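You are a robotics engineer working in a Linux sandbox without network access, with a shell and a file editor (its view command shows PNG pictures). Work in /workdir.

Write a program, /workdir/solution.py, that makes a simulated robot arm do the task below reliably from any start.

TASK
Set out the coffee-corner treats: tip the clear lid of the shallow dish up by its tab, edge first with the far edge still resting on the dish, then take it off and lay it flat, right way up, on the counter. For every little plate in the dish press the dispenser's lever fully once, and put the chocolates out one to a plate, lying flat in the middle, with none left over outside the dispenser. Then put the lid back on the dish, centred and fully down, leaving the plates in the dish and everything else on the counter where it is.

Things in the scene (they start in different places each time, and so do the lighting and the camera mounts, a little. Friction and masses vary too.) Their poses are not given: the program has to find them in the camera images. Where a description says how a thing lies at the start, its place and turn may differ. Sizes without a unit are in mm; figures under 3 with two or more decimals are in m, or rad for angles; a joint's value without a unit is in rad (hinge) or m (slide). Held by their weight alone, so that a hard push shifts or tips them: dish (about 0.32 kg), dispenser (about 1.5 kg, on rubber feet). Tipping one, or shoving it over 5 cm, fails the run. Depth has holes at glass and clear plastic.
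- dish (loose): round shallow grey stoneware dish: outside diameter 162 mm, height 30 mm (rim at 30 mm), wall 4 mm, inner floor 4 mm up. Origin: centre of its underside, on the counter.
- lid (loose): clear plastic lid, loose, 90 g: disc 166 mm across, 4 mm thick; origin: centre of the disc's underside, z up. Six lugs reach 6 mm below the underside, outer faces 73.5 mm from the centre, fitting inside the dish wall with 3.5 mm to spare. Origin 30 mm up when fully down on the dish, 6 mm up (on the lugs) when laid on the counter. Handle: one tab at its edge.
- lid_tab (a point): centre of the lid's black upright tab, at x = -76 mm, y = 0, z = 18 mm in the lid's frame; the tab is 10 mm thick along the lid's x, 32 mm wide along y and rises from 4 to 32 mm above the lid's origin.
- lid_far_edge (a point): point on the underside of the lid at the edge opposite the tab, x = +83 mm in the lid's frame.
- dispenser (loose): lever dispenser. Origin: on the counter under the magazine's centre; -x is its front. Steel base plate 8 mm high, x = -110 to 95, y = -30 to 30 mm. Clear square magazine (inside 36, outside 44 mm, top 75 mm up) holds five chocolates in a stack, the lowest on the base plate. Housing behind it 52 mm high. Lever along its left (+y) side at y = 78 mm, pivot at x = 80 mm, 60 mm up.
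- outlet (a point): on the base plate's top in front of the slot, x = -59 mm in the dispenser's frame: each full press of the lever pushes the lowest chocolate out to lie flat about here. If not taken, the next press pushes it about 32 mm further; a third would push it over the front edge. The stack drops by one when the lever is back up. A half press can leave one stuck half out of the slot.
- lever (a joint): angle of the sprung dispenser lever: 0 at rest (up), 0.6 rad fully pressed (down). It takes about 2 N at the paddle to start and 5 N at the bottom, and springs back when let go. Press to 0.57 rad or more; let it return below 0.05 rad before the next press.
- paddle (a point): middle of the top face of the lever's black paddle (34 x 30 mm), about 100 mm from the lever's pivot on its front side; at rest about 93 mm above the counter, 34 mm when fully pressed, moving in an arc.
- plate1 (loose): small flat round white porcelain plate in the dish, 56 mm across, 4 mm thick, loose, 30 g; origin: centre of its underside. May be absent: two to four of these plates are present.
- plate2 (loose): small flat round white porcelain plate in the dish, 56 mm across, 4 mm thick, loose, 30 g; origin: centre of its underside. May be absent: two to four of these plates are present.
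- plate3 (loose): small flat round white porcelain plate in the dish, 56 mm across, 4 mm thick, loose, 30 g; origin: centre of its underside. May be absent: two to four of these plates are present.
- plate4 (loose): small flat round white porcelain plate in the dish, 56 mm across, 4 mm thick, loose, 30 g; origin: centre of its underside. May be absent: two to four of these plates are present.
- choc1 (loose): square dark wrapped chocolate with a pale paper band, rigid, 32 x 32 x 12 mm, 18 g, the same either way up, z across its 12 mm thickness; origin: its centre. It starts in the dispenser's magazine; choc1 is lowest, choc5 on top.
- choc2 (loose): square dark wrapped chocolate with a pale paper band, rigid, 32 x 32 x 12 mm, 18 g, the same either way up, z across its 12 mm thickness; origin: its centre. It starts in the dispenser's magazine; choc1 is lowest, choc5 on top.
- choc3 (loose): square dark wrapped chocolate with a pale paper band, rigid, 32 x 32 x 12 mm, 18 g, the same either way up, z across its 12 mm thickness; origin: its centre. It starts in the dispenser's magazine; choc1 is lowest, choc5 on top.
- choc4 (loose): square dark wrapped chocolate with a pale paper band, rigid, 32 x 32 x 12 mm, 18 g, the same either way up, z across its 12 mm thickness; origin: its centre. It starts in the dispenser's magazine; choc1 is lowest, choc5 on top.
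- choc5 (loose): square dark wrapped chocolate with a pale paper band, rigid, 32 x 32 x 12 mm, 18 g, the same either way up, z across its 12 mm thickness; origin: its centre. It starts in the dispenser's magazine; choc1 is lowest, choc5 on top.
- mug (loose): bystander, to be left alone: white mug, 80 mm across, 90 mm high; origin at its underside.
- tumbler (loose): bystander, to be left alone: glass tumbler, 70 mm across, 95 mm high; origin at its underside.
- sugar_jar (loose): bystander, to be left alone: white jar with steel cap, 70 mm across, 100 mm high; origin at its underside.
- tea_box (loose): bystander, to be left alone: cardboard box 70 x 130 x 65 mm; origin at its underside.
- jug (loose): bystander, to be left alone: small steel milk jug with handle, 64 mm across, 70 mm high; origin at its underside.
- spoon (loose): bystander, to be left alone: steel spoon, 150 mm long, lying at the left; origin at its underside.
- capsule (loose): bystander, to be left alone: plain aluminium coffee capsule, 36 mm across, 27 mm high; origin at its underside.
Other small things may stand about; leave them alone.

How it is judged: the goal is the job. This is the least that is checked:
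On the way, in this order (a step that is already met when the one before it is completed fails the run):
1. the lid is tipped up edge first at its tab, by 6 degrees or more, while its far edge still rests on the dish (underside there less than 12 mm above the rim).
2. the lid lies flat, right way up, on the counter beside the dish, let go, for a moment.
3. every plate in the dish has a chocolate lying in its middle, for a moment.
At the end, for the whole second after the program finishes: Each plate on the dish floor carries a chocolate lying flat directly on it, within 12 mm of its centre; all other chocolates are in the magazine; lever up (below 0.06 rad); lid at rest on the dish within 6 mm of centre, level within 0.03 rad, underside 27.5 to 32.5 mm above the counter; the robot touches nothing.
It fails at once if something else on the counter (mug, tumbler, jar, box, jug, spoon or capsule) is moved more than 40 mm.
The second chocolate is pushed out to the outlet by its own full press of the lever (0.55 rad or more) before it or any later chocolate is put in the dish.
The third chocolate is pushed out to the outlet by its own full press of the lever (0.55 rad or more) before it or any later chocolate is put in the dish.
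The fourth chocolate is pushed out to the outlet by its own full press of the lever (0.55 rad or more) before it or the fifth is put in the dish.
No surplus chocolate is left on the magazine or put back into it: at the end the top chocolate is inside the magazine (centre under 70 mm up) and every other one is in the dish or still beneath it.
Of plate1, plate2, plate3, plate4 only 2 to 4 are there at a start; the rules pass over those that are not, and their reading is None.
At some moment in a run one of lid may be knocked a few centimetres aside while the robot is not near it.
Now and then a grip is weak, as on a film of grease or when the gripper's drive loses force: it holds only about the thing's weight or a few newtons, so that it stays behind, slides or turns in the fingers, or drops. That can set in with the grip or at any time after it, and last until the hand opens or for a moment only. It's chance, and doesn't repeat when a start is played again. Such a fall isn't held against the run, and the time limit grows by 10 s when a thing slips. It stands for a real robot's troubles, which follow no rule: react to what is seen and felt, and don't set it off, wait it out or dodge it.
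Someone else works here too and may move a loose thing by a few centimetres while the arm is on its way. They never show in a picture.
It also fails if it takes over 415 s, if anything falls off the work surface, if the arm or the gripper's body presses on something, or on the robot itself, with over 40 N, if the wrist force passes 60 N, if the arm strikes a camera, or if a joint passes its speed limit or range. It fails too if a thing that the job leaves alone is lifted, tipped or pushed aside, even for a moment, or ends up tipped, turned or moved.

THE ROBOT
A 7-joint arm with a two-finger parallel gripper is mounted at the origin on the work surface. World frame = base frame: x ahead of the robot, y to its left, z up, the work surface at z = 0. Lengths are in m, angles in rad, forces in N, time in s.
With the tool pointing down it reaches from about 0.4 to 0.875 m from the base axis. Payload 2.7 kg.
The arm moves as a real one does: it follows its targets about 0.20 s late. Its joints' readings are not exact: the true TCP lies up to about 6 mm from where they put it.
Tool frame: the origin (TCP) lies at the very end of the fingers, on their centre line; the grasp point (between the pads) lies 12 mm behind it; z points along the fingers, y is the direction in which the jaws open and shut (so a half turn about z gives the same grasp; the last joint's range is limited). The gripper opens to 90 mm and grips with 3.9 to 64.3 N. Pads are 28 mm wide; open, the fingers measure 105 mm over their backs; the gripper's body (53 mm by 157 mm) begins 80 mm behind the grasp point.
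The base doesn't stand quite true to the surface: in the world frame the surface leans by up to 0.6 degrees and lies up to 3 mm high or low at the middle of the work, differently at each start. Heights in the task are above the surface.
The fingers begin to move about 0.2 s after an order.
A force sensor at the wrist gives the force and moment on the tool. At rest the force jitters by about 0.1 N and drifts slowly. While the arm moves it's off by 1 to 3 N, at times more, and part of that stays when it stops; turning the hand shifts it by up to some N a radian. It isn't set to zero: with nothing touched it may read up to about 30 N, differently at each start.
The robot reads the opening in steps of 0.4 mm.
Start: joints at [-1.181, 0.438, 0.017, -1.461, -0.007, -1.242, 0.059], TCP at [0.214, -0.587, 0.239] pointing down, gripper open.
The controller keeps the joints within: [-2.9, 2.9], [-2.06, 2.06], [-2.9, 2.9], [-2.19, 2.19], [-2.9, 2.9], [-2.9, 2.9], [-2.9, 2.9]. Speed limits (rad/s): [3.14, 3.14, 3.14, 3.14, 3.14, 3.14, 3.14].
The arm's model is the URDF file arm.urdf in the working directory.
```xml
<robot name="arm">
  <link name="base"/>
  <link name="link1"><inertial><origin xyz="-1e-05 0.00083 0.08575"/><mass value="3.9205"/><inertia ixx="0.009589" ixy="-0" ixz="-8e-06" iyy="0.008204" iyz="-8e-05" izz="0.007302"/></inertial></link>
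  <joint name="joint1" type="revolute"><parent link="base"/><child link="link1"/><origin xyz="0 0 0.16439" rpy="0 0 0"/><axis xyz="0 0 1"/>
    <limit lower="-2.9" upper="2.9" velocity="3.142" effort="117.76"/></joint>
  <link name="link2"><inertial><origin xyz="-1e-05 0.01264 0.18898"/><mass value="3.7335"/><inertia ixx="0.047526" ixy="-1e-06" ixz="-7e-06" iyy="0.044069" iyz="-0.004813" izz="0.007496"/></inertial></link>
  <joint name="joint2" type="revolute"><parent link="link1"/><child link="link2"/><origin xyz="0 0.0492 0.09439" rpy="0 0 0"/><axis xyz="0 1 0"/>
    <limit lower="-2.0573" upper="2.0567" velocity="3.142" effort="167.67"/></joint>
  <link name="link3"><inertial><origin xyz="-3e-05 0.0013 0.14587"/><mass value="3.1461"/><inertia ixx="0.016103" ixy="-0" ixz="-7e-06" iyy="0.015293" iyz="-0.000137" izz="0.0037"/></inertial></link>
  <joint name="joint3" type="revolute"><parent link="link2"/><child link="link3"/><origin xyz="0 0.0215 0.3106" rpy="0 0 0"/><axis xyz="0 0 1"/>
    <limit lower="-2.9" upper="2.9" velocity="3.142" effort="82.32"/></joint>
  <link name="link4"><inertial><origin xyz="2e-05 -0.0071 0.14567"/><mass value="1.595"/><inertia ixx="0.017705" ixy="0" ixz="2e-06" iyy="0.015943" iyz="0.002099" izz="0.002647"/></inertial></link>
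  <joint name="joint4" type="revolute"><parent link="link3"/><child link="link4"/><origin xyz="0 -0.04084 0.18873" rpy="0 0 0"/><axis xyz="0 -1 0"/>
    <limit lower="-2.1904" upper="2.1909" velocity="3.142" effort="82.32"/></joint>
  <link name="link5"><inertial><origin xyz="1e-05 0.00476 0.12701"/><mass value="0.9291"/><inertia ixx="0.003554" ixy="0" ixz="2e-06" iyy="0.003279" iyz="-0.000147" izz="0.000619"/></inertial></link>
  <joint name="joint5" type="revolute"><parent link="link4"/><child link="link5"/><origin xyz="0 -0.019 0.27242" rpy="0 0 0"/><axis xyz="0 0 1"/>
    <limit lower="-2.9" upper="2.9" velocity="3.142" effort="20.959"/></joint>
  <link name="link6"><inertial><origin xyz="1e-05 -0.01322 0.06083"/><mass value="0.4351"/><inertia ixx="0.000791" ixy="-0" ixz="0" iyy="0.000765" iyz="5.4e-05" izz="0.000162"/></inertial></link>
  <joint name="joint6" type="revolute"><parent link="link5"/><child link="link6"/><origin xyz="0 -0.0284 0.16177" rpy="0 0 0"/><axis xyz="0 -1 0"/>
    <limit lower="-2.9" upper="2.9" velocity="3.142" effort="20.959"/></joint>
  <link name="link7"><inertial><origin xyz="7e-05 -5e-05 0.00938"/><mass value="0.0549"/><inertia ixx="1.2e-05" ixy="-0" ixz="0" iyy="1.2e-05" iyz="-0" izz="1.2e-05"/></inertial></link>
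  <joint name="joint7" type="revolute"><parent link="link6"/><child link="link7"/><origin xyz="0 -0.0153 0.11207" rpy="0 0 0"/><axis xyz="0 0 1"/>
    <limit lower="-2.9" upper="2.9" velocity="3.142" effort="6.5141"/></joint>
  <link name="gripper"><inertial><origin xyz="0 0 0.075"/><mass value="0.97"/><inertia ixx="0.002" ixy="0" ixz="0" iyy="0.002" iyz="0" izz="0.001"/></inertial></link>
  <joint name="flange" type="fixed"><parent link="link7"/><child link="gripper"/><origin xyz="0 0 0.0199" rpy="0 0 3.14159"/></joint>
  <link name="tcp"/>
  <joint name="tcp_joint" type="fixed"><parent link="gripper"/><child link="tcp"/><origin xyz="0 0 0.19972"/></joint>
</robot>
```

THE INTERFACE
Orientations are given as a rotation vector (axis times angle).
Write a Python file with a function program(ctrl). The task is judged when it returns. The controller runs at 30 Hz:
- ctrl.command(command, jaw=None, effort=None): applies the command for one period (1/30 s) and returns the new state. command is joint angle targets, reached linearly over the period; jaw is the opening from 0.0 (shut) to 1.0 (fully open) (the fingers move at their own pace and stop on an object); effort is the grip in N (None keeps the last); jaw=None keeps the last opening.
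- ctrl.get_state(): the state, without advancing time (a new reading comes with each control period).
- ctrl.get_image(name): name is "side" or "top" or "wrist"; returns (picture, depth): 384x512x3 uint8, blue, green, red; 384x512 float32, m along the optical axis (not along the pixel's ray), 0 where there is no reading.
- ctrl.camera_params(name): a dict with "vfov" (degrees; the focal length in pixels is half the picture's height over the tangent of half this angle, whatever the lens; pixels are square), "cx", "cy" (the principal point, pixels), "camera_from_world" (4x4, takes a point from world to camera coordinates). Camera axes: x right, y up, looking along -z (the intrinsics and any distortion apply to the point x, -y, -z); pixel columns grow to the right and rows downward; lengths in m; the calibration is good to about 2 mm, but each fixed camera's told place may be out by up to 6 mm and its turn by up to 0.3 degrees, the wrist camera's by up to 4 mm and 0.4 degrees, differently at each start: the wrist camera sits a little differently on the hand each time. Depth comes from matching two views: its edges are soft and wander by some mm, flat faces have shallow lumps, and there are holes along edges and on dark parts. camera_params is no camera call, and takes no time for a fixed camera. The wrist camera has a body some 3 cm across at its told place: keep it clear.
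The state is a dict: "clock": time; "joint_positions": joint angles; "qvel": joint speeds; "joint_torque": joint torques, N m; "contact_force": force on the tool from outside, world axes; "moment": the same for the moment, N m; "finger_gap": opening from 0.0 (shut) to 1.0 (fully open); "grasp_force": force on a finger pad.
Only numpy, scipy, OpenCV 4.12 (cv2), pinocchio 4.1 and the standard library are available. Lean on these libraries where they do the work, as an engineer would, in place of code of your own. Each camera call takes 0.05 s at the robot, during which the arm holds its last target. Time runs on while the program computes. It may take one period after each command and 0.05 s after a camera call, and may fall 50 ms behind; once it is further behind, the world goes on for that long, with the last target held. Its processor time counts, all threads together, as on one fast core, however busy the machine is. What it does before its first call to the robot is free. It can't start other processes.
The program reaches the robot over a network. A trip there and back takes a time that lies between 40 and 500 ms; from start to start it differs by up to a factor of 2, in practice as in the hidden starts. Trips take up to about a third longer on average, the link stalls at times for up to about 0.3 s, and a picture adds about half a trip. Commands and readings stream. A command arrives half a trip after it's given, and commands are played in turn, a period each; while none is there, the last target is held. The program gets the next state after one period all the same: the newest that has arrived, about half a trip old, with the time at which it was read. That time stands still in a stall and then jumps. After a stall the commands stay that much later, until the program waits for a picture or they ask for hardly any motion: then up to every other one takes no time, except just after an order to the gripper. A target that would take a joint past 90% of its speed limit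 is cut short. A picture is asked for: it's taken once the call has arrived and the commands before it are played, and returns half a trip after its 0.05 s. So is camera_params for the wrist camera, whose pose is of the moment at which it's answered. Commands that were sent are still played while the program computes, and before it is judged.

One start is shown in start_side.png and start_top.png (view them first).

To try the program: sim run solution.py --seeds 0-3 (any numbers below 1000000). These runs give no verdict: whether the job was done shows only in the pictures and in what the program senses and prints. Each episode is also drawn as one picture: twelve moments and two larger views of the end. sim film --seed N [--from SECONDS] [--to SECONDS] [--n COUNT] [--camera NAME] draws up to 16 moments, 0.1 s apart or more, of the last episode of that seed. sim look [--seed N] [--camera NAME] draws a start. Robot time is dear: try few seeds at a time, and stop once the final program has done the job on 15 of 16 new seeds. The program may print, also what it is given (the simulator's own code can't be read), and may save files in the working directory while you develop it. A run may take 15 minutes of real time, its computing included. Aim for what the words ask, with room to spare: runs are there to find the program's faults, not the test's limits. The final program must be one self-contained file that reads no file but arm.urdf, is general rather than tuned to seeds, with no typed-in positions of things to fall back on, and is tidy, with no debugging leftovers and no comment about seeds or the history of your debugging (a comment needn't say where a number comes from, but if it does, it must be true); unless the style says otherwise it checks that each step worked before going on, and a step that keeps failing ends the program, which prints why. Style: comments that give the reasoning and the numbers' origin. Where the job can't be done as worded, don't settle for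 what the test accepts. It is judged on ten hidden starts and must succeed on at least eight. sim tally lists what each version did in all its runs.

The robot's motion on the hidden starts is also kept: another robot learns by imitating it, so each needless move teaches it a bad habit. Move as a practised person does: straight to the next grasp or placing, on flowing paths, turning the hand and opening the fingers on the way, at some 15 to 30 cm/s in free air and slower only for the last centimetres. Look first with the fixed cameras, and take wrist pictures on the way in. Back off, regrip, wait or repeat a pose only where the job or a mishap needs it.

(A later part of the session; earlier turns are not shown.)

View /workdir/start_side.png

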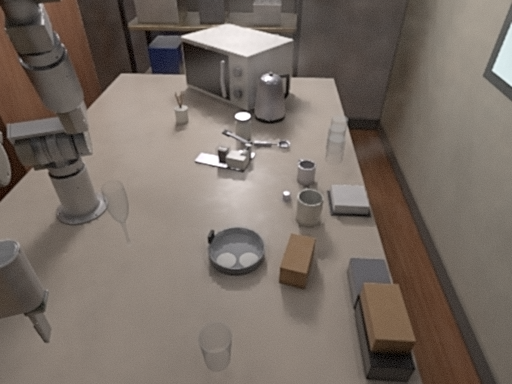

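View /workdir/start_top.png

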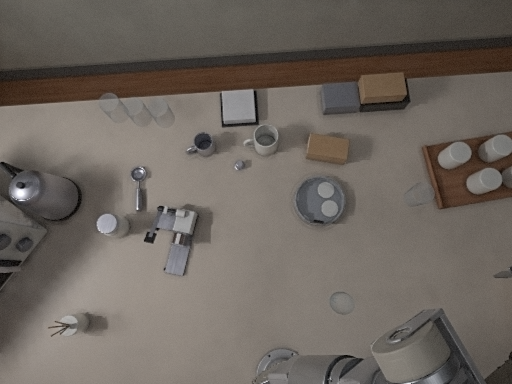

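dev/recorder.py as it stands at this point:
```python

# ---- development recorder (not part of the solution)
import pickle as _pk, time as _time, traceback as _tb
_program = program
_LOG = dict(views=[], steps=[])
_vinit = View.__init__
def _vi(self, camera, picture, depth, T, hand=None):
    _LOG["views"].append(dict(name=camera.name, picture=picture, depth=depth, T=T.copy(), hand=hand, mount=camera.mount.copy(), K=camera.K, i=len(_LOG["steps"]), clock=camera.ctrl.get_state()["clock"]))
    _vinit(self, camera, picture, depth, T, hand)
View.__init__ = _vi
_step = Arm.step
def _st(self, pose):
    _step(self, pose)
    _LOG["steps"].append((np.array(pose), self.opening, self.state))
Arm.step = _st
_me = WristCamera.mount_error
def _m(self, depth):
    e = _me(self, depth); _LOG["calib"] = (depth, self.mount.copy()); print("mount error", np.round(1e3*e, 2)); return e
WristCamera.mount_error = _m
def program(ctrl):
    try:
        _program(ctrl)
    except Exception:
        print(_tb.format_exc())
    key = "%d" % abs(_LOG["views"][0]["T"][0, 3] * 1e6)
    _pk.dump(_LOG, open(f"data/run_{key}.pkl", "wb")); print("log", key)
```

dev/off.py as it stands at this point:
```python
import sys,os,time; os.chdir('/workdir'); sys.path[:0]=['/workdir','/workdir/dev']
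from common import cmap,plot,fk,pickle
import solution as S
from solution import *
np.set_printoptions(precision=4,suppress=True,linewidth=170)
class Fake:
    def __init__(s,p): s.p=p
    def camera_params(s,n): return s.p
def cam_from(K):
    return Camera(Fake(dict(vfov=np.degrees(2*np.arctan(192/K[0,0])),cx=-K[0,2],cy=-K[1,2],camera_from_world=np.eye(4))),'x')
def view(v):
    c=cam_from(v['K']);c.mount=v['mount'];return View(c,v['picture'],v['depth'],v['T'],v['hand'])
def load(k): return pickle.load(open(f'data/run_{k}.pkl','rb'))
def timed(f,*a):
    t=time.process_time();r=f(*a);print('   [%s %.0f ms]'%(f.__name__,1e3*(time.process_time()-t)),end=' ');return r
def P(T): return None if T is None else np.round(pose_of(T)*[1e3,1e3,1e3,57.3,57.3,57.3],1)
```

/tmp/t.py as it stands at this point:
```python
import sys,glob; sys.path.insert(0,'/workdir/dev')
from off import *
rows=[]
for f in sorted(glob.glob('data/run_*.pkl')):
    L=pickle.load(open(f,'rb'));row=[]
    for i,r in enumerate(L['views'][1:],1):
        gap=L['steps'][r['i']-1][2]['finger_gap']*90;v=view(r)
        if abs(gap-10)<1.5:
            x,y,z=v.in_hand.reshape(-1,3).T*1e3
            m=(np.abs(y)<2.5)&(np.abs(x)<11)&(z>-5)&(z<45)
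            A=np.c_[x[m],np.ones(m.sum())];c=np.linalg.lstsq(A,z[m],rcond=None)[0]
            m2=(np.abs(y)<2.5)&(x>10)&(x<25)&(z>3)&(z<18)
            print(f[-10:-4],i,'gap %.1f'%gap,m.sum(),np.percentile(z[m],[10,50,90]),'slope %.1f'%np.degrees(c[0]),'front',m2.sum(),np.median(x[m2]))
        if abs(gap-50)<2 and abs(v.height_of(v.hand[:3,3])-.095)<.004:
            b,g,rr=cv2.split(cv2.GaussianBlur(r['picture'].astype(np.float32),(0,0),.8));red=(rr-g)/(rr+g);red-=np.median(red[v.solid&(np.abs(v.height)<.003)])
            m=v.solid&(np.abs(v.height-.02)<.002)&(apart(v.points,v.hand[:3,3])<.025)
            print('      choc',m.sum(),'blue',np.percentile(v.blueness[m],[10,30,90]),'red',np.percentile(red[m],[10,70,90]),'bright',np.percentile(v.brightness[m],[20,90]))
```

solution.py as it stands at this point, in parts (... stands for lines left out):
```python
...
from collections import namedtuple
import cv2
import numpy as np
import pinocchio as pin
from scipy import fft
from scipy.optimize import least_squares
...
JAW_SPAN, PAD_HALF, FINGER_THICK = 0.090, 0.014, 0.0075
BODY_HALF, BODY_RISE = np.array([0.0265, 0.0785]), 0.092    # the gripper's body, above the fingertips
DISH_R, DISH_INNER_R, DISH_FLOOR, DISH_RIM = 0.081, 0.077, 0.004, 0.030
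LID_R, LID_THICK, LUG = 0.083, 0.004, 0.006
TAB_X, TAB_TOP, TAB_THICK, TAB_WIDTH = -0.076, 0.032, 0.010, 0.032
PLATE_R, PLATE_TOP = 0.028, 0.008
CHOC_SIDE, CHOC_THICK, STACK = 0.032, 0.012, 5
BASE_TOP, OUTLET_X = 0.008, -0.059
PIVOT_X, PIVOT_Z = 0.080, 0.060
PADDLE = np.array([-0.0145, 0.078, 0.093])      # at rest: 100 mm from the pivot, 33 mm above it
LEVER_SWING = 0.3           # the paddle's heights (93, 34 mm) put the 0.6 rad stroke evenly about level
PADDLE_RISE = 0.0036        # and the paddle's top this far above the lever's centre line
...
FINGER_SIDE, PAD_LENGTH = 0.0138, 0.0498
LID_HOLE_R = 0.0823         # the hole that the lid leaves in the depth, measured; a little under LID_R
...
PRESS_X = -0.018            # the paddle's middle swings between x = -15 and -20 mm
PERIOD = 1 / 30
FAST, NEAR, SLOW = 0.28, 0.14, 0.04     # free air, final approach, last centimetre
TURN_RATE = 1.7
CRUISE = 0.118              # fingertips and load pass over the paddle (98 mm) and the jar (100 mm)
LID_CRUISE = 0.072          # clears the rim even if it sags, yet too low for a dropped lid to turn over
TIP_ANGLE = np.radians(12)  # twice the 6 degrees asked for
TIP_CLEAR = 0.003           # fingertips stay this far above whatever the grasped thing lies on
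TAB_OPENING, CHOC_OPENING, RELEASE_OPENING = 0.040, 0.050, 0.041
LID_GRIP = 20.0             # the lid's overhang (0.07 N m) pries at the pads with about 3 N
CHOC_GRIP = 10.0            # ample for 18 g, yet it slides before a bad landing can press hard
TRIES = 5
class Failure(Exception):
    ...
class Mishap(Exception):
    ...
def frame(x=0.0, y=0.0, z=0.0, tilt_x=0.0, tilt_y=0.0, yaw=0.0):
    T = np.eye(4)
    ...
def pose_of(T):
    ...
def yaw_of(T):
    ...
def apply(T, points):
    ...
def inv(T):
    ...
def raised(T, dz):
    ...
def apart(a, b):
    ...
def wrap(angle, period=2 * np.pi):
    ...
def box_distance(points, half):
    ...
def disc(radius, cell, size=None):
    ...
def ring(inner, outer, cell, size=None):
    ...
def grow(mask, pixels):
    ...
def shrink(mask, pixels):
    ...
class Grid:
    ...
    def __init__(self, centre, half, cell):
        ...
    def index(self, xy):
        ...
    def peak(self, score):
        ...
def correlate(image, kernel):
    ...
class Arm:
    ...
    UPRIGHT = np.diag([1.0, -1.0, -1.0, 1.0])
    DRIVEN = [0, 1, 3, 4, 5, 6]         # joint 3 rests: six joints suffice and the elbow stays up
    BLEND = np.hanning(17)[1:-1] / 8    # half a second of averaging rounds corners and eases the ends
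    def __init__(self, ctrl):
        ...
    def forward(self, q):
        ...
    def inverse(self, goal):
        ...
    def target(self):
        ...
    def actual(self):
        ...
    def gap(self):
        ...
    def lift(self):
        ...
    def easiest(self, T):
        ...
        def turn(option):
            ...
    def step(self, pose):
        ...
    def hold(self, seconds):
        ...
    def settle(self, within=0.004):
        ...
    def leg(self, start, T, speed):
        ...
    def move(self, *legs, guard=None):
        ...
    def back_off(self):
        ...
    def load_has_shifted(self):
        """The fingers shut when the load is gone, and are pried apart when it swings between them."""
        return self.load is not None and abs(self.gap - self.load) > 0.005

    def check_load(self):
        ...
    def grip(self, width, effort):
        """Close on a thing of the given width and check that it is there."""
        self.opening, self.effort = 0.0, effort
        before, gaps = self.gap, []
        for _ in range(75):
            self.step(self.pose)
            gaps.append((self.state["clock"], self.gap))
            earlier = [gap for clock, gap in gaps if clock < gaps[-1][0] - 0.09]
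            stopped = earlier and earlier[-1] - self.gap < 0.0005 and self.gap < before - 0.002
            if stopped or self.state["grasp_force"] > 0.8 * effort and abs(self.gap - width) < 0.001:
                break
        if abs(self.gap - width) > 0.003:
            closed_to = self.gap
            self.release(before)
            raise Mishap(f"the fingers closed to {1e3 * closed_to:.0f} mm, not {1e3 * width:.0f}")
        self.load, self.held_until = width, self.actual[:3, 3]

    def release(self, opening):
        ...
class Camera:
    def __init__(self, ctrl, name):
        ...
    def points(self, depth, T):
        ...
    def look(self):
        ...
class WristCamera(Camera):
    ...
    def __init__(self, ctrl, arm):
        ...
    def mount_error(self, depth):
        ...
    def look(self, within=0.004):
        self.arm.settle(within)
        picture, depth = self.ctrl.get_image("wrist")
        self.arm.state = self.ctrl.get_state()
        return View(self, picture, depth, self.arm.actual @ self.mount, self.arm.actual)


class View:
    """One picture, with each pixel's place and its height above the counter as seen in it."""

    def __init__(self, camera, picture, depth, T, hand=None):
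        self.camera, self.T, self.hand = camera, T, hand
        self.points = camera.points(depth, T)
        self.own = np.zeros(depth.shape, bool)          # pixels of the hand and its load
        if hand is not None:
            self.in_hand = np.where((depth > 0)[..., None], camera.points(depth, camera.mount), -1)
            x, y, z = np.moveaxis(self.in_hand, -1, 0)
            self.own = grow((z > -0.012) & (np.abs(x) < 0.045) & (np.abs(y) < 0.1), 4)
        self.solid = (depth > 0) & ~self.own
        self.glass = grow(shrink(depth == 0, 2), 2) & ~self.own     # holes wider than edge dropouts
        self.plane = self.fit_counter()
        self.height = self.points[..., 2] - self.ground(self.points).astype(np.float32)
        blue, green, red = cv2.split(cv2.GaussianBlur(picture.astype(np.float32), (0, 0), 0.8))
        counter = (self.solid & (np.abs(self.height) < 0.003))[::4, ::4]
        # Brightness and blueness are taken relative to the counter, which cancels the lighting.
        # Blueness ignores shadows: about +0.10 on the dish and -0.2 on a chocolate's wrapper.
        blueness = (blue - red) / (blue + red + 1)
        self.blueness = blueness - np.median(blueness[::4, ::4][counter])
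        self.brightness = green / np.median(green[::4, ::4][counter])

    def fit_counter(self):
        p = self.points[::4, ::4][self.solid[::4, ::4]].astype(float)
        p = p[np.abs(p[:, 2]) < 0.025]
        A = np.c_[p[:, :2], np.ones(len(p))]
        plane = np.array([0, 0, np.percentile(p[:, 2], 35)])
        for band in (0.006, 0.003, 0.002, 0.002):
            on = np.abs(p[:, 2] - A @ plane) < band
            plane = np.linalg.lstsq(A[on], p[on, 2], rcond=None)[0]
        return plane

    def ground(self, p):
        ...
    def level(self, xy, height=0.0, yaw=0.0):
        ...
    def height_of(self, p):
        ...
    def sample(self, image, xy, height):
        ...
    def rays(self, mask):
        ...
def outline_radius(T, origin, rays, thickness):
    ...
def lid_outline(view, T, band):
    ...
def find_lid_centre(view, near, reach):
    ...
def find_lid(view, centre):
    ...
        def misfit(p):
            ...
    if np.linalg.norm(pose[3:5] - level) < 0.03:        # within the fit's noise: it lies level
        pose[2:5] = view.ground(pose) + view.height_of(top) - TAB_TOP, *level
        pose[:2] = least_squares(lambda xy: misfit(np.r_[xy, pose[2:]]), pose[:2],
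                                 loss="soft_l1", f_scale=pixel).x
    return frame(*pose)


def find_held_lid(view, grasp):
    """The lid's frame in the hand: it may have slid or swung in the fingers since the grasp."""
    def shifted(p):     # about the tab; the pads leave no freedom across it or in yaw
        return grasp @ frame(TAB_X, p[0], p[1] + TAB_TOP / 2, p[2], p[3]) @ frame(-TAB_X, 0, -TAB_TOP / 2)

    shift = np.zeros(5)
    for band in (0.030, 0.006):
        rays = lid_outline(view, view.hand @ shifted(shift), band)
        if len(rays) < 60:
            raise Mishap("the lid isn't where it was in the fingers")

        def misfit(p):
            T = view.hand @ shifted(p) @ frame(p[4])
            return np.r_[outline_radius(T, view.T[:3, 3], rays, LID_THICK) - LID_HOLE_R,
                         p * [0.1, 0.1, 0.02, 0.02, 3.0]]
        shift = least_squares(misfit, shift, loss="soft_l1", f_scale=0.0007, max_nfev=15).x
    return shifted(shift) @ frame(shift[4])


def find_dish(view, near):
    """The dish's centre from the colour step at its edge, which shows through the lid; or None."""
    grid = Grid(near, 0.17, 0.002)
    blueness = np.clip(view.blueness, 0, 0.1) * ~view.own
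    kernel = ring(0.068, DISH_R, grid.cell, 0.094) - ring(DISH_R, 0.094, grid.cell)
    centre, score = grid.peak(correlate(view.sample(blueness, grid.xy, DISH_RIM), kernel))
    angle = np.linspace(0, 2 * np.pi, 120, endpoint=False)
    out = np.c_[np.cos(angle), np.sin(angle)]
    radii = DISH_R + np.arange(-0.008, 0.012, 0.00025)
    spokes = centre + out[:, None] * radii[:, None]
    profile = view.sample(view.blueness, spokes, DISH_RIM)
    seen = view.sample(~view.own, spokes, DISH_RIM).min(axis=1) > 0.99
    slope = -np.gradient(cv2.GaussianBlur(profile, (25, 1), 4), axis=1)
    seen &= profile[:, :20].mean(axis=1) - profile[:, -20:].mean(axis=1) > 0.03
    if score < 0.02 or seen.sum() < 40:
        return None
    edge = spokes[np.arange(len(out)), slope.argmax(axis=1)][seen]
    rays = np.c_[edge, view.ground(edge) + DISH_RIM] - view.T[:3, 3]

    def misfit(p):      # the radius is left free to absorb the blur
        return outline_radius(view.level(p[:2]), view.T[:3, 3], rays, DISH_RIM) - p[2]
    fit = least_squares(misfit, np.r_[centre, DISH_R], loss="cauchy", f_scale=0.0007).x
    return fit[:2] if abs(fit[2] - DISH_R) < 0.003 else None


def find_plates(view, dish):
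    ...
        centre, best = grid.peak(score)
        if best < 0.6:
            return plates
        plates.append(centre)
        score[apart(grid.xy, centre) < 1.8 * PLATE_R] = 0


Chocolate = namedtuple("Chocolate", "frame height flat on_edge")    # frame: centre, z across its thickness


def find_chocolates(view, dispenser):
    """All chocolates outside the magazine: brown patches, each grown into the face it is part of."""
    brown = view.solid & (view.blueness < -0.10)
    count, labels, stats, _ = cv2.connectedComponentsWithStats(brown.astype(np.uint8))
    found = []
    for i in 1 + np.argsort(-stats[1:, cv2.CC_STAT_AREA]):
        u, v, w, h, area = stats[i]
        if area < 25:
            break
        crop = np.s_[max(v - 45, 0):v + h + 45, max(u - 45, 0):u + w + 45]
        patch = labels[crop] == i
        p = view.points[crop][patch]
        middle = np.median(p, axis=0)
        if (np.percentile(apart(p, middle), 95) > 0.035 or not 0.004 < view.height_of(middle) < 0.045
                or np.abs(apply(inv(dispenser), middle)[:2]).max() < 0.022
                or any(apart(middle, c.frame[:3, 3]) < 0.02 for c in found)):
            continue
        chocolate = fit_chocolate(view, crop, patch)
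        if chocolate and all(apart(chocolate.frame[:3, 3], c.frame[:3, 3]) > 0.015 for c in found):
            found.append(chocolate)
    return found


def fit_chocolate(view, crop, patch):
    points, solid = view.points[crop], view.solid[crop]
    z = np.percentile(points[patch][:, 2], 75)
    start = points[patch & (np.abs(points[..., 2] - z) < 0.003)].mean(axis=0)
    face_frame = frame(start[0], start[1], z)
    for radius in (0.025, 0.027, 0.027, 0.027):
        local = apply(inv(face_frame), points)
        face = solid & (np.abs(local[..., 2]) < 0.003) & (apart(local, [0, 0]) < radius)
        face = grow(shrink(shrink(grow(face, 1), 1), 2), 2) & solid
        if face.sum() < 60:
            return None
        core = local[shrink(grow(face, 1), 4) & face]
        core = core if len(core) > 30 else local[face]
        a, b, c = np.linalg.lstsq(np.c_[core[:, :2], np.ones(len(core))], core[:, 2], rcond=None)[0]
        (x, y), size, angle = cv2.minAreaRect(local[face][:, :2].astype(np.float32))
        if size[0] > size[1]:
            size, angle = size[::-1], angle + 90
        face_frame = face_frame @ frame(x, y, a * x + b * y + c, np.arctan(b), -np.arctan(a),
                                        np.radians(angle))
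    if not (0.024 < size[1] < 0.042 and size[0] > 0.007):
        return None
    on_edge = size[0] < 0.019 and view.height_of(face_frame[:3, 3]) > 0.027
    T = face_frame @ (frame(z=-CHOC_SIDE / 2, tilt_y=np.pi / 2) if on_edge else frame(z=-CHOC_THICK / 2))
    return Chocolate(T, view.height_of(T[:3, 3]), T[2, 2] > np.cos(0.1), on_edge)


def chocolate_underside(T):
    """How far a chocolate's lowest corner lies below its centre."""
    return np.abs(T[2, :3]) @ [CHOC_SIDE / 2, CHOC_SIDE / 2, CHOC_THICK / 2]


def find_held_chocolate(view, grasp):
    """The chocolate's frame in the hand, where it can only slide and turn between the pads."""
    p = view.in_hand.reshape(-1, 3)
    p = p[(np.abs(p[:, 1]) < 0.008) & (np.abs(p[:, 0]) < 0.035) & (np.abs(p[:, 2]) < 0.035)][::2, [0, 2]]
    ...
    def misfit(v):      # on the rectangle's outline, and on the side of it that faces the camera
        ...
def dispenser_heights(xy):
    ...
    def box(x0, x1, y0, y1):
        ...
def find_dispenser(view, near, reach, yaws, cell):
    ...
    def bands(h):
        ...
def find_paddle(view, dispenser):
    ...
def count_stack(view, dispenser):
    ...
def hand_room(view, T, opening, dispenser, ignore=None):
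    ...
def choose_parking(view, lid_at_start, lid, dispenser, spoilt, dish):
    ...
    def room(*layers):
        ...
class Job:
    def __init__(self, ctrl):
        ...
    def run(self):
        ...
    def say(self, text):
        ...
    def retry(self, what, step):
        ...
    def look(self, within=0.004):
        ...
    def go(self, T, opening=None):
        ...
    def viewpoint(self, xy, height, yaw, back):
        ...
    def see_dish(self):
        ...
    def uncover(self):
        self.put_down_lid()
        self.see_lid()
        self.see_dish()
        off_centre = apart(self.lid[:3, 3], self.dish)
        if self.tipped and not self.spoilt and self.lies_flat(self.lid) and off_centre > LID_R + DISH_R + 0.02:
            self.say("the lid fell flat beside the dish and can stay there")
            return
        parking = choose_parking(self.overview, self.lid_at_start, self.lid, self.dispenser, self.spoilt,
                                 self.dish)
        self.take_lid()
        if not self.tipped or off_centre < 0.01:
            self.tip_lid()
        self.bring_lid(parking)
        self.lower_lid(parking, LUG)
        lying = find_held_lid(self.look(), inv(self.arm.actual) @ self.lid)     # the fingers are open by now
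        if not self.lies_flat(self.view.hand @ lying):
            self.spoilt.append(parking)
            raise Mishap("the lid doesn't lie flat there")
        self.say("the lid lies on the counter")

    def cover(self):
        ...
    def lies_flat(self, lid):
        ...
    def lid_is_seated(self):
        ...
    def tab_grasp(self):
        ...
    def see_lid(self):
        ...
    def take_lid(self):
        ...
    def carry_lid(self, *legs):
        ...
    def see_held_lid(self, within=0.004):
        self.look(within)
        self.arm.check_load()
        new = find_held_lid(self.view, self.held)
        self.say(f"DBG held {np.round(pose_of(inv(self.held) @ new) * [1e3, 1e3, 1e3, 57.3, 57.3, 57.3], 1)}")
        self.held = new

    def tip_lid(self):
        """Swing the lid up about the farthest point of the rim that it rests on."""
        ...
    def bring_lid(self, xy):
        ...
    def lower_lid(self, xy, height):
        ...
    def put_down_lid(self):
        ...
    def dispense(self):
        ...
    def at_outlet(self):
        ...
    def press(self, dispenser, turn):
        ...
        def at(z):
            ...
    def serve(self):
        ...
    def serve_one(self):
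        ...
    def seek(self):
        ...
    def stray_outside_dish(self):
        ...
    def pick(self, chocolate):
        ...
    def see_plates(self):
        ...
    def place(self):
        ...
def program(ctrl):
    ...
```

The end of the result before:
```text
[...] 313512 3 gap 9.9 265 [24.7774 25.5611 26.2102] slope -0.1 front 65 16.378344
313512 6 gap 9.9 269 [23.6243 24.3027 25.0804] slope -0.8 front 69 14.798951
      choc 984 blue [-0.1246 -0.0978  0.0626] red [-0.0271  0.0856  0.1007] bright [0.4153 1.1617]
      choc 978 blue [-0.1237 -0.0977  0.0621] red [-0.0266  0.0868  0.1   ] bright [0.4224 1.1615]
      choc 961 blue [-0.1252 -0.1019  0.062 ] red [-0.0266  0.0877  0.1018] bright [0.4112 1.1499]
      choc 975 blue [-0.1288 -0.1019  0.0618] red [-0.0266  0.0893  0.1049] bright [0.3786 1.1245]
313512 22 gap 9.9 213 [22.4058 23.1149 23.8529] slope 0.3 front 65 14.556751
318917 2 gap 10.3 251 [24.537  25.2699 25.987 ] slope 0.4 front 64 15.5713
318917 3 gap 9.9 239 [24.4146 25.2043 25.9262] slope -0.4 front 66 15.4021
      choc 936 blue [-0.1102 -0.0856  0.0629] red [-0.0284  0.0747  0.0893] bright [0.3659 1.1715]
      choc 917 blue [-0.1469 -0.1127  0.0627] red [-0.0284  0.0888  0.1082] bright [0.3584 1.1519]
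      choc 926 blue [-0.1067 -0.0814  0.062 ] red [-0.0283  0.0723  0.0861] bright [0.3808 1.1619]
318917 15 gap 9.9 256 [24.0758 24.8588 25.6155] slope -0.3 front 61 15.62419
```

```bash
cd /workdir; cat > dev/ed.py <<'E'
s=open('/workdir/solution.py').read()
def rep(a,b):
    global s
    assert s.count(a)>=1,a
    s=s.replace(a,b)
def between(a,b,new):
    global s
    i=s.index(a);j=s.index(b,i);s=s[:i]+new+s[j:]
def save(): open('/workdir/solution.py','w').write(s)
E
cat > /tmp/e.py <<'E'
exec(open('/workdir/dev/ed.py').read())
between("def find_held_lid(","def find_dish(",'''def find_held_lid(view, grasp):
    """The lid's frame in the hand, where it can only slide and roll between the pads.

    The tab's top, which shows between the fingers, gives height and roll; the outline the rest.
    """
    x, y, z = view.in_hand.reshape(-1, 3).T
    top = (np.abs(y) < 0.0025) & (np.abs(x) < 0.011) & (z > 0) & (z < 0.04)
    if top.sum() < 60:
        raise Mishap("the tab doesn't show between the fingers")
    slope, height = least_squares(lambda v: v[0] * x[top] + v[1] - z[top], [0, np.median(z[top])],
                                  loss="soft_l1", f_scale=0.0007).x
    roll = -np.arctan(slope) if abs(slope) > 0.025 else 0.0       # less is within the depth's noise
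    T = frame(z=height, tilt_y=roll) @ frame(yaw=yaw_of(grasp)) @ frame(-TAB_X, 0, -TAB_TOP)
    for band in (0.015, 0.005):
        rays = lid_outline(view, view.hand @ T, band)
        if len(rays) < 60:
            raise Mishap("the lid isn't where it was in the fingers")

        def misfit(p):      # the radius is left free to absorb small errors of distance
            return outline_radius(view.hand @ T @ frame(*p[:2]), view.T[:3, 3], rays, LID_THICK) - p[2]
        fit = least_squares(misfit, [0, 0, LID_HOLE_R], loss="soft_l1", f_scale=0.0007).x
        T = T @ frame(*fit[:2])
    if abs(fit[2] - LID_HOLE_R) > 0.003:
        raise Mishap("the lid hangs askew in the fingers")
    return T


''')
rep('''    def __init__(self, camera, picture, depth, T, hand=None):''','''    def __init__(self, camera, picture, depth, T, hand=None, free_gap=0.0):''')
rep('''            self.own = grow((z > -0.012) & (np.abs(x) < 0.045) & (np.abs(y) < 0.1), 4)
''','''            between_pads = (np.abs(y) < free_gap / 2 - 0.005) & (z < PAD_LENGTH - 0.01)
            self.own = grow((z > -0.012) & (np.abs(x) < 0.045) & (np.abs(y) < 0.1) & ~between_pads, 4)
''')
rep('''        return View(self, picture, depth, self.arm.actual @ self.mount, self.arm.actual)''',
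'''        hand = self.arm.actual
        return View(self, picture, depth, hand @ self.mount, hand, 0.0 if self.arm.load else self.arm.gap)''')
between("        # Brightness and blueness are","    def fit_counter",'''
        def relative(image):
            return image - np.median(image[::4, ::4][counter])
        # Colours are taken relative to the counter, which cancels the lighting, and as ratios, which
        # ignore shadows. Measured: blueness +0.10 on the dish; redness -0.03 on grey and white
        # things and +0.03 or more on a chocolate's wrapper, even where it gleams.
        self.blueness = relative((blue - red) / (blue + red + 1))
        self.redness = relative((red - green) / (red + green + 1))
        self.brightness = green / np.median(green[::4, ::4][counter])

''')
between("def find_chocolates(","def chocolate_underside",'''def find_chocolates(view, dispenser):
    """All chocolates outside the magazine: low brownish patches, each grown into its flat face."""
    brown = view.solid & (view.redness > -0.005) & (view.height > 0.008) & (view.height < 0.045)
    brown = shrink(grow(brown, 1), 3)
    _, labels, stats, _ = cv2.connectedComponentsWithStats(brown.astype(np.uint8))
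    found = []
    for i in 1 + np.argsort(-stats[1:, cv2.CC_STAT_AREA]):
        u, v, w, h, area = stats[i]
        crop = np.s_[max(v - 45, 0):v + h + 45, max(u - 45, 0):u + w + 45]
        patch = (labels[crop] == i) & view.solid[crop]
        if patch.sum() < 12:
            continue
        p = view.points[crop][patch]
        middle = np.median(p, axis=0)
        if (apart(p, middle).max() > 0.05 or np.abs(apply(inv(dispenser), middle)[:2]).max() < 0.022
                or any(apart(middle, c.frame[:3, 3]) < 0.018 for c in found)):
            continue
        chocolate = fit_chocolate(view, crop, patch)
        if chocolate and all(apart(chocolate.frame[:3, 3], c.frame[:3, 3]) > 0.015 for c in found):
            found.append(chocolate)
    return found


def fit_chocolate(view, crop, patch):
    """The chocolate whose upper face includes the patch, or None if that face is the wrong size."""
    points, solid = view.points[crop], view.solid[crop]
    z = np.percentile(points[patch][:, 2], 75, method="nearest")
    start = points[patch & (np.abs(points[..., 2] - z) < 0.003)].mean(axis=0)
    T = frame(start[0], start[1], z)
    for _ in range(5):
        local = apply(inv(T), points)
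        face = solid & (np.abs(local[..., 2]) < 0.003) & (apart(local, [0, 0]) < 0.026)
        face = grow(shrink(grow(face, 1), 3), 2) & face         # without thin bits, such as a wall's
        if face.sum() < 60:
            return None
        core = shrink(grow(face, 1), 4) & face                  # the soft edges would bend the plane
        core = local[core if core.sum() > 30 else face]
        a, b, c = np.linalg.lstsq(np.c_[core[:, :2], np.ones(len(core))], core[:, 2], rcond=None)[0]
        (x, y), size, angle = cv2.minAreaRect(local[face][:, :2].astype(np.float32))
        if size[0] > size[1]:
            size, angle = size[::-1], angle + 90
        T = T @ frame(x, y, a * x + b * y + c, np.arctan(b), -np.arctan(a), np.radians(angle))
    on_edge = abs(size[0] - CHOC_THICK) < 0.005
    print("DBG size", np.round(np.array(size) * 1e3, 1), np.round(np.percentile(view.redness[crop][face], 85), 3), np.round(1e3 * view.height_of(T[:3, 3]), 1)) if DEBUG else None
    if (abs(size[1] - CHOC_SIDE) > 0.006 or not on_edge and abs(size[0] - CHOC_SIDE) > 0.007
            or np.percentile(view.redness[crop][face], 85) < 0.008):
        return None
    T = T @ (frame(z=-CHOC_SIDE / 2, tilt_y=np.pi / 2) if on_edge else frame(z=-CHOC_THICK / 2))
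    height = view.height_of(T[:3, 3])
    return Chocolate(T, height, T[2, 2] > np.cos(0.1)) if height > chocolate_underside(T) - 0.004 else None


''')
rep('"frame height flat on_edge")','"frame height flat")')
rep("TRIES = 5\n","TRIES = 5\nDEBUG = False\n")
rep('''        lying = find_held_lid(self.look(), inv(self.arm.actual) @ self.lid)     # the fingers are open by now
        if not self.lies_flat(self.view.hand @ lying):
            self.spoilt.append(parking)
            raise Mishap("the lid doesn't lie flat there")
''','''        lid = find_lid(self.look(), parking)        # between the open fingers, before the hand leaves
        if lid is None or not self.lies_flat(lid):
            self.see_lid()
            if not self.lies_flat(self.lid):
                self.spoilt.append(parking)
                raise Mishap("the lid doesn't lie flat there")
''')
rep("        return self.load is not None and abs(self.gap - self.load) > 0.005","        return self.load is not None and not -0.005 < self.gap - self.load < 0.0015")
rep("        self.load, self.held_until = width, self.actual[:3, 3]","        self.load, self.held_until = max(width, self.gap), self.actual[:3, 3]")
rep('''        self.say(f"DBG held {np.round(pose_of(inv(self.held) @ new) * [1e3, 1e3, 1e3, 57.3, 57.3, 57.3], 1)}")
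        self.held = new
''','''        self.say(f"DBG held {np.round(pose_of(inv(self.held) @ new) * [1e3, 1e3, 1e3, 57.3, 57.3, 57.3], 1)}")
        self.held = new
        if apply(self.held, [TAB_X, 0, TAB_TOP])[2] < 0.012:
            raise Mishap("the tab has slid half out of the fingers")
''')
save()
E
python3 /tmp/e.py; python3 - <<'E'
s=open('/workdir/dev/recorder.py').read()
s=s.replace("T, hand=None):","T, hand=None, free_gap=0.0):").replace("_vinit(self, camera, picture, depth, T, hand)","_vinit(self, camera, picture, depth, T, hand, free_gap)").replace("hand=hand,","hand=hand, free_gap=free_gap,")
s=s.replace("_program = program\n","_program = program\nnp.set_printoptions(suppress=True, linewidth=170)\n")
open('/workdir/dev/recorder.py','w').write(s)
s=open('/workdir/dev/off.py').read()
s=s.replace("v['T'],v['hand'])","v['T'],v['hand'],v.get('free_gap',0.))");open('/workdir/dev/off.py','w').write(s)
E
cat > /tmp/t.py <<'E'
import sys,glob; sys.path.insert(0,'/workdir/dev')
from off import *
S.DEBUG=True
for f in sorted(glob.glob('data/run_*.pkl')):
    L=pickle.load(open(f,'rb'));v=view(L['views'][0]);ds=find_dispenser(v,np.array([.55,0]),.55,np.radians(np.arange(-180,180,10)),.006)
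    for i,r in enumerate(L['views'][1:],1):
        gap=L['steps'][r['i']-1][2]['finger_gap']*90;r['free_gap']=gap/1e3 if gap>35 else 0;v=view(r)
        if abs(gap-10)<1.5:
            s=1 if abs(wrap(yaw_of(v.hand)-np.pi/2))<np.pi/2 else -1
            g=inv(frame(TAB_X,0,.007,yaw=s*np.pi/2));print(f[-10:-4],i,'held',P(inv(g)@find_held_lid(v,g)))
        elif v.height_of(v.hand[:3,3])<.03:
            lid=find_lid(v,find_lid_centre(v,v.hand[:3,3],.1));print(f[-10:-4],i,'lying',P(lid),None if lid is None else v.height_of(lid[:3,3]))
        else:
            t=time.process_time();c=find_chocolates(v,ds);print(f[-10:-4],i,len(c),'%.0f ms'%(1e3*(time.process_time()-t)))
E
OPENBLAS_NUM_THREADS=1 python3 /tmp/t.py | tr '\n' '|' | sed 's/ms|/ms\n/g'
```

```text
309423 1 0 2 ms
309423 2 held [ 0.4 -1.8  0.1  0.   0.   0. ]|309423 3 held [-0.1 -1.5  0.2  0.   0.   0. ]|309423 4 lying None None|DBG size [10.2 47.5] -0.002 34.0|DBG size [39.3 47. ] 0.136 20.1|309423 5 0 22 ms
DBG size [ 5.6 50.9] 0.12 23.1|DBG size [31.9 32.7] 0.09 20.6|309423 6 1 23 ms
DBG size [19.2 44.7] -0.001 34.2|309423 7 0 13 ms
DBG size [14.9 49.4] -0.002 36.0|DBG size [16.5 48.8] 0.002 26.4|309423 8 0 20 ms
DBG size [ 5.6 49.2] 0.121 22.9|DBG size [31.6 32.7] 0.089 20.6|309423 9 1 21 ms
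DBG size [10.4 39.3] 0.002 34.3|DBG size [31.7 32.6] 0.088 20.2|309423 10 1 22 ms
DBG size [11.7 49.9] -0.001 30.9|309423 11 0 12 ms
DBG size [ 6.  50.2] 0.12 22.5|DBG size [31.6 32.4] 0.092 20.5|309423 12 1 22 ms
DBG size [21.3 44. ] 0.001 30.6|DBG size [31.8 33.7] 0.088 20.2|DBG size [30.9 31. ] 0.1 20.2|309423 13 2 36 ms
DBG size [15.8 49.6] -0.003 33.1|DBG size [12.4 49.8] 0.001 29.5|309423 14 0 21 ms
DBG size [ 6.1 50.6] 0.121 22.3|DBG size [31.6 32. ] 0.092 20.5|309423 15 1 24 ms
DBG size [22.5 41.2] 0.002 32.5|DBG size [31.7 33.3] 0.087 20.3|DBG size [30.8 31.7] 0.102 20.2|DBG size [31.3 31.4] 0.091 20.2|309423 16 3 46 ms
DBG size [41.3 42.3] 0.003 35.3|DBG size [31.9 32.3] 0.089 20.3|DBG size [30.2 30.5] 0.101 20.2|DBG size [31.2 31.3] 0.09 20.1|DBG size [31.2 32.4] 0.101 20.2|309423 17 4 59 ms
DBG size [ 7.5 31.6] -0.0 26.8|DBG size [32.1 32.7] 0.09 20.1|DBG size [31.3 34.8] 0.093 20.2|DBG size [31.2 35.7] 0.097 20.2|DBG size [32.  32.8] 0.093 20.2|DBG size [16.3 49.3] -0.002 13.2|309423 18 4 87 ms
309423 19 held [ 0.3 -0.7 -0.1  0.   0.   0. ]|309423 20 0 2 ms
DBG size [ 6.7 21.5] 0.007 11.8|DBG size [15.5 49.9] -0.004 19.0|DBG size [17.  43.3] -0.005 16.3|310059 1 0 37 ms
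310059 2 held [-0.4  0.2 -0.   0.   0.   0. ]|310059 3 held [-0.5  0.3  0.1  0.   0.   0. ]|310059 4 lying None None|310059 5 0 3 ms
DBG size [12.4 51.8] 0.102 23.2|DBG size [30.9 32.2] 0.057 20.4|DBG size [22.6 51.6] 0.133 7.8|310059 6 1 40 ms
DBG size [18.6 33.1] 0.102 21.1|DBG size [31.3 32.7] 0.057 20.4|DBG size [32.3 33.9] 0.128 7.9|310059 7 1 42 ms
DBG size [18.6 45.4] 0.009 11.3|DBG size [16.1 47.9] -0.005 35.9|DBG size [15.2 50.4] 0.0 18.2|310059 8 0 43 ms
DBG size [35.3 42. ] 0.01 13.3|310059 9 0 17 ms
DBG size [30.8 32.5] 0.059 20.2|310059 10 1 14 ms
DBG size [ 9.7 51.8] 0.1 23.2|DBG size [47.2 51.1] 0.118 7.7|DBG size [49.1 50.5] 0.124 7.8|DBG size [31.1 31.7] 0.046 20.4|DBG size [49.7 51.1] 0.124 7.8|DBG size [49.4 50.7] 0.124 7.7|DBG size [49.8 51.3] 0.121 7.7|DBG size [48.8 51.3] 0.126 7.7|DBG size [48.1 51.3] 0.127 7.7|DBG size [47.9 50.8] 0.127 7.7|DBG size [49.2 50.9] 0.125 7.7|DBG size [48.5 51.7] 0.122 7.7|310059 11 1 128 ms
DBG size [17.5 29.8] 0.008 15.7|DBG size [15.3 46.4] -0.004 27.3|DBG size [16.1 49.5] 0.0 18.6|DBG size [44.9 45.2] 0.001 9.8|310059 12 0 38 ms
DBG size [31.2 34.1] 0.079 20.4|310059 13 1 19 ms
DBG size [13.4 41.7] 0.104 23.2|DBG size [37.3 39.7] 0.126 7.9|DBG size [32.2 32.4] 0.058 20.3|310059 14 1 37 ms
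DBG size [ 9.3 51.7] 0.099 23.4|DBG size [50. 50.] 0.123 7.8|DBG size [30.8 31.9] 0.045 20.4|DBG size [48.3 50.3] 0.118 7.8|DBG size [49.5 49.8] 0.123 7.8|DBG size [47.6 51.3] 0.118 7.8|DBG size [49.6 50.5] 0.119 7.7|DBG size [50.  50.8] 0.119 7.7|310059 15 1 85 ms
310437 1 0 2 ms
310437 2 held [0.1 0.4 0.2 0.  0.  0. ]|310437 3 held [-0.2 -0.4  0.3  0.   0.   0. ]|310437 4 lying None None|310437 5 0 4 ms
DBG size [32.7 33.1] 0.045 20.5|310437 6 1 13 ms
DBG size [31.4 32.9] 0.039 20.6|310437 7 1 13 ms
310437 8 0 4 ms
DBG size [ 6.9 51. ] 0.0 28.5|DBG size [28.6 34. ] 0.113 20.6|310437 9 1 23 ms
DBG size [31.6 32.3] 0.039 20.6|310437 10 1 14 ms
DBG size [31.2 32.4] 0.039 20.6|310437 11 1 14 ms
DBG size [30.4 30.6] 0.027 20.6|310437 12 1 16 ms
310437 13 0 4 ms
DBG size [31.9 33.3] 0.093 20.6|310437 14 1 16 ms
DBG size [31.4 32.5] 0.039 20.6|310437 15 1 15 ms
DBG size [30.5 31.9] 0.028 20.6|310437 16 1 16 ms
313512 1 0 3 ms
313512 2 held [ 0.6 -0.3  0.6  0.   0.   0. ]|313512 3 held [-0.3 -0.6  0.6  0.   0.   0. ]|313512 4 lying None None|DBG size [26.8 40.9] 0.118 22.0|DBG size [23.  47.6] 0.008 18.4|313512 5 0 22 ms
313512 6 held [ 0.2  0.8 -0.7  0.   0.   0. ]|313512 7 lying None None|DBG size [24.9 46.2] 0.002 25.5|DBG size [36.7 48.5] 0.005 9.6|DBG size [25.7 47.4] 0.005 11.5|313512 8 0 35 ms
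DBG size [31.5 32.8] 0.098 20.4|DBG size [31.6 47.3] 0.011 2.5|313512 9 1 24 ms
DBG size [31.9 49.8] 0.111 27.7|313512 10 0 15 ms
DBG size [18.2 44. ] 0.001 32.3|DBG size [43.3 46.8] 0.002 9.6|313512 11 0 28 ms
DBG size [31.4 33. ] 0.096 20.4|313512 12 1 19 ms
DBG size [35.6 49. ] 0.111 19.4|DBG size [32.1 32.1] 0.096 20.1|313512 13 1 25 ms
DBG size [19.2 45.6] 0.002 32.5|DBG size [39.4 48.2] 0.004 9.5|DBG size [28.4 45.9] 0.002 14.1|313512 14 0 34 ms
DBG size [31.4 33.3] 0.098 20.5|313512 15 1 16 ms
DBG size [32.2 50.5] 0.112 22.5|DBG size [30.9 31.1] 0.091 20.1|DBG size [32.2 32.9] 0.096 20.1|313512 16 2 35 ms
DBG size [23.1 46.7] 0.001 34.4|DBG size [15.6 50.9] 0.005 17.8|DBG size [25.1 47.9] 0.005 11.4|313512 17 0 36 ms
DBG size [32.1 34. ] 0.101 20.4|313512 18 1 17 ms
DBG size [34.1 51.4] 0.11 24.8|DBG size [30.5 30.6] 0.09 20.1|DBG size [32.1 32.5] 0.096 20.1|DBG size [32.  32.2] 0.096 20.1|313512 19 3 50 ms
DBG size [51.  51.1] 0.108 35.5|DBG size [ 9.6 37.6] 0.106 23.7|DBG size [31.  32.3] 0.091 20.0|DBG size [31.7 32.3] 0.097 20.0|DBG size [31.3 31.3] 0.097 20.2|DBG size [31.  31.8] 0.09 19.9|313512 20 4 69 ms
DBG size [10.  47.6] 0.007 35.6|313512 21 0 21 ms
313512 22 held [-0.4  1.3 -1.9  0.   0.   0. ]|313512 23 0 3 ms
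318917 1 0 3 ms
318917 2 held [ 1.1 -0.9  0.3  0.   0.   0. ]|318917 3 held [-0.9  0.2  0.2  0.   0.   0. ]|318917 4 0 2 ms
DBG size [31.3 33. ] 0.082 20.3|318917 5 1 14 ms
318917 6 0 2 ms
318917 7 0 2 ms
DBG size [30.8 32.1] 0.104 20.3|318917 8 1 14 ms
DBG size [31.4 31.7] 0.085 19.8|318917 9 1 15 ms
318917 10 0 3 ms
DBG size [30.6 32. ] 0.083 20.4|318917 11 1 14 ms
DBG size [31.1 32.5] 0.084 19.9|DBG size [30.2 32.4] 0.096 20.0|318917 12 2 26 ms
DBG size [31.  31.7] 0.087 20.0|DBG size [30.5 31.4] 0.098 19.9|DBG size [30.1 33.5] 0.094 20.0|318917 13 3 39 ms
DBG size [22.3 46.2] -0.003 29.3|DBG size [32.2 35.1] 0.108 20.0|DBG size [29.5 33.6] 0.089 20.0|DBG size [16.9 34.2] 0.085 20.0|318917 14 2 45 ms
318917 15 held [ 0.2  0.8 -0.1  0.   0.   0. ]|DBG size [15.8 43.9] -0.001 11.4|DBG size [16.5 46.7] -0.003 40.2|318917 16 0 17 ms
```

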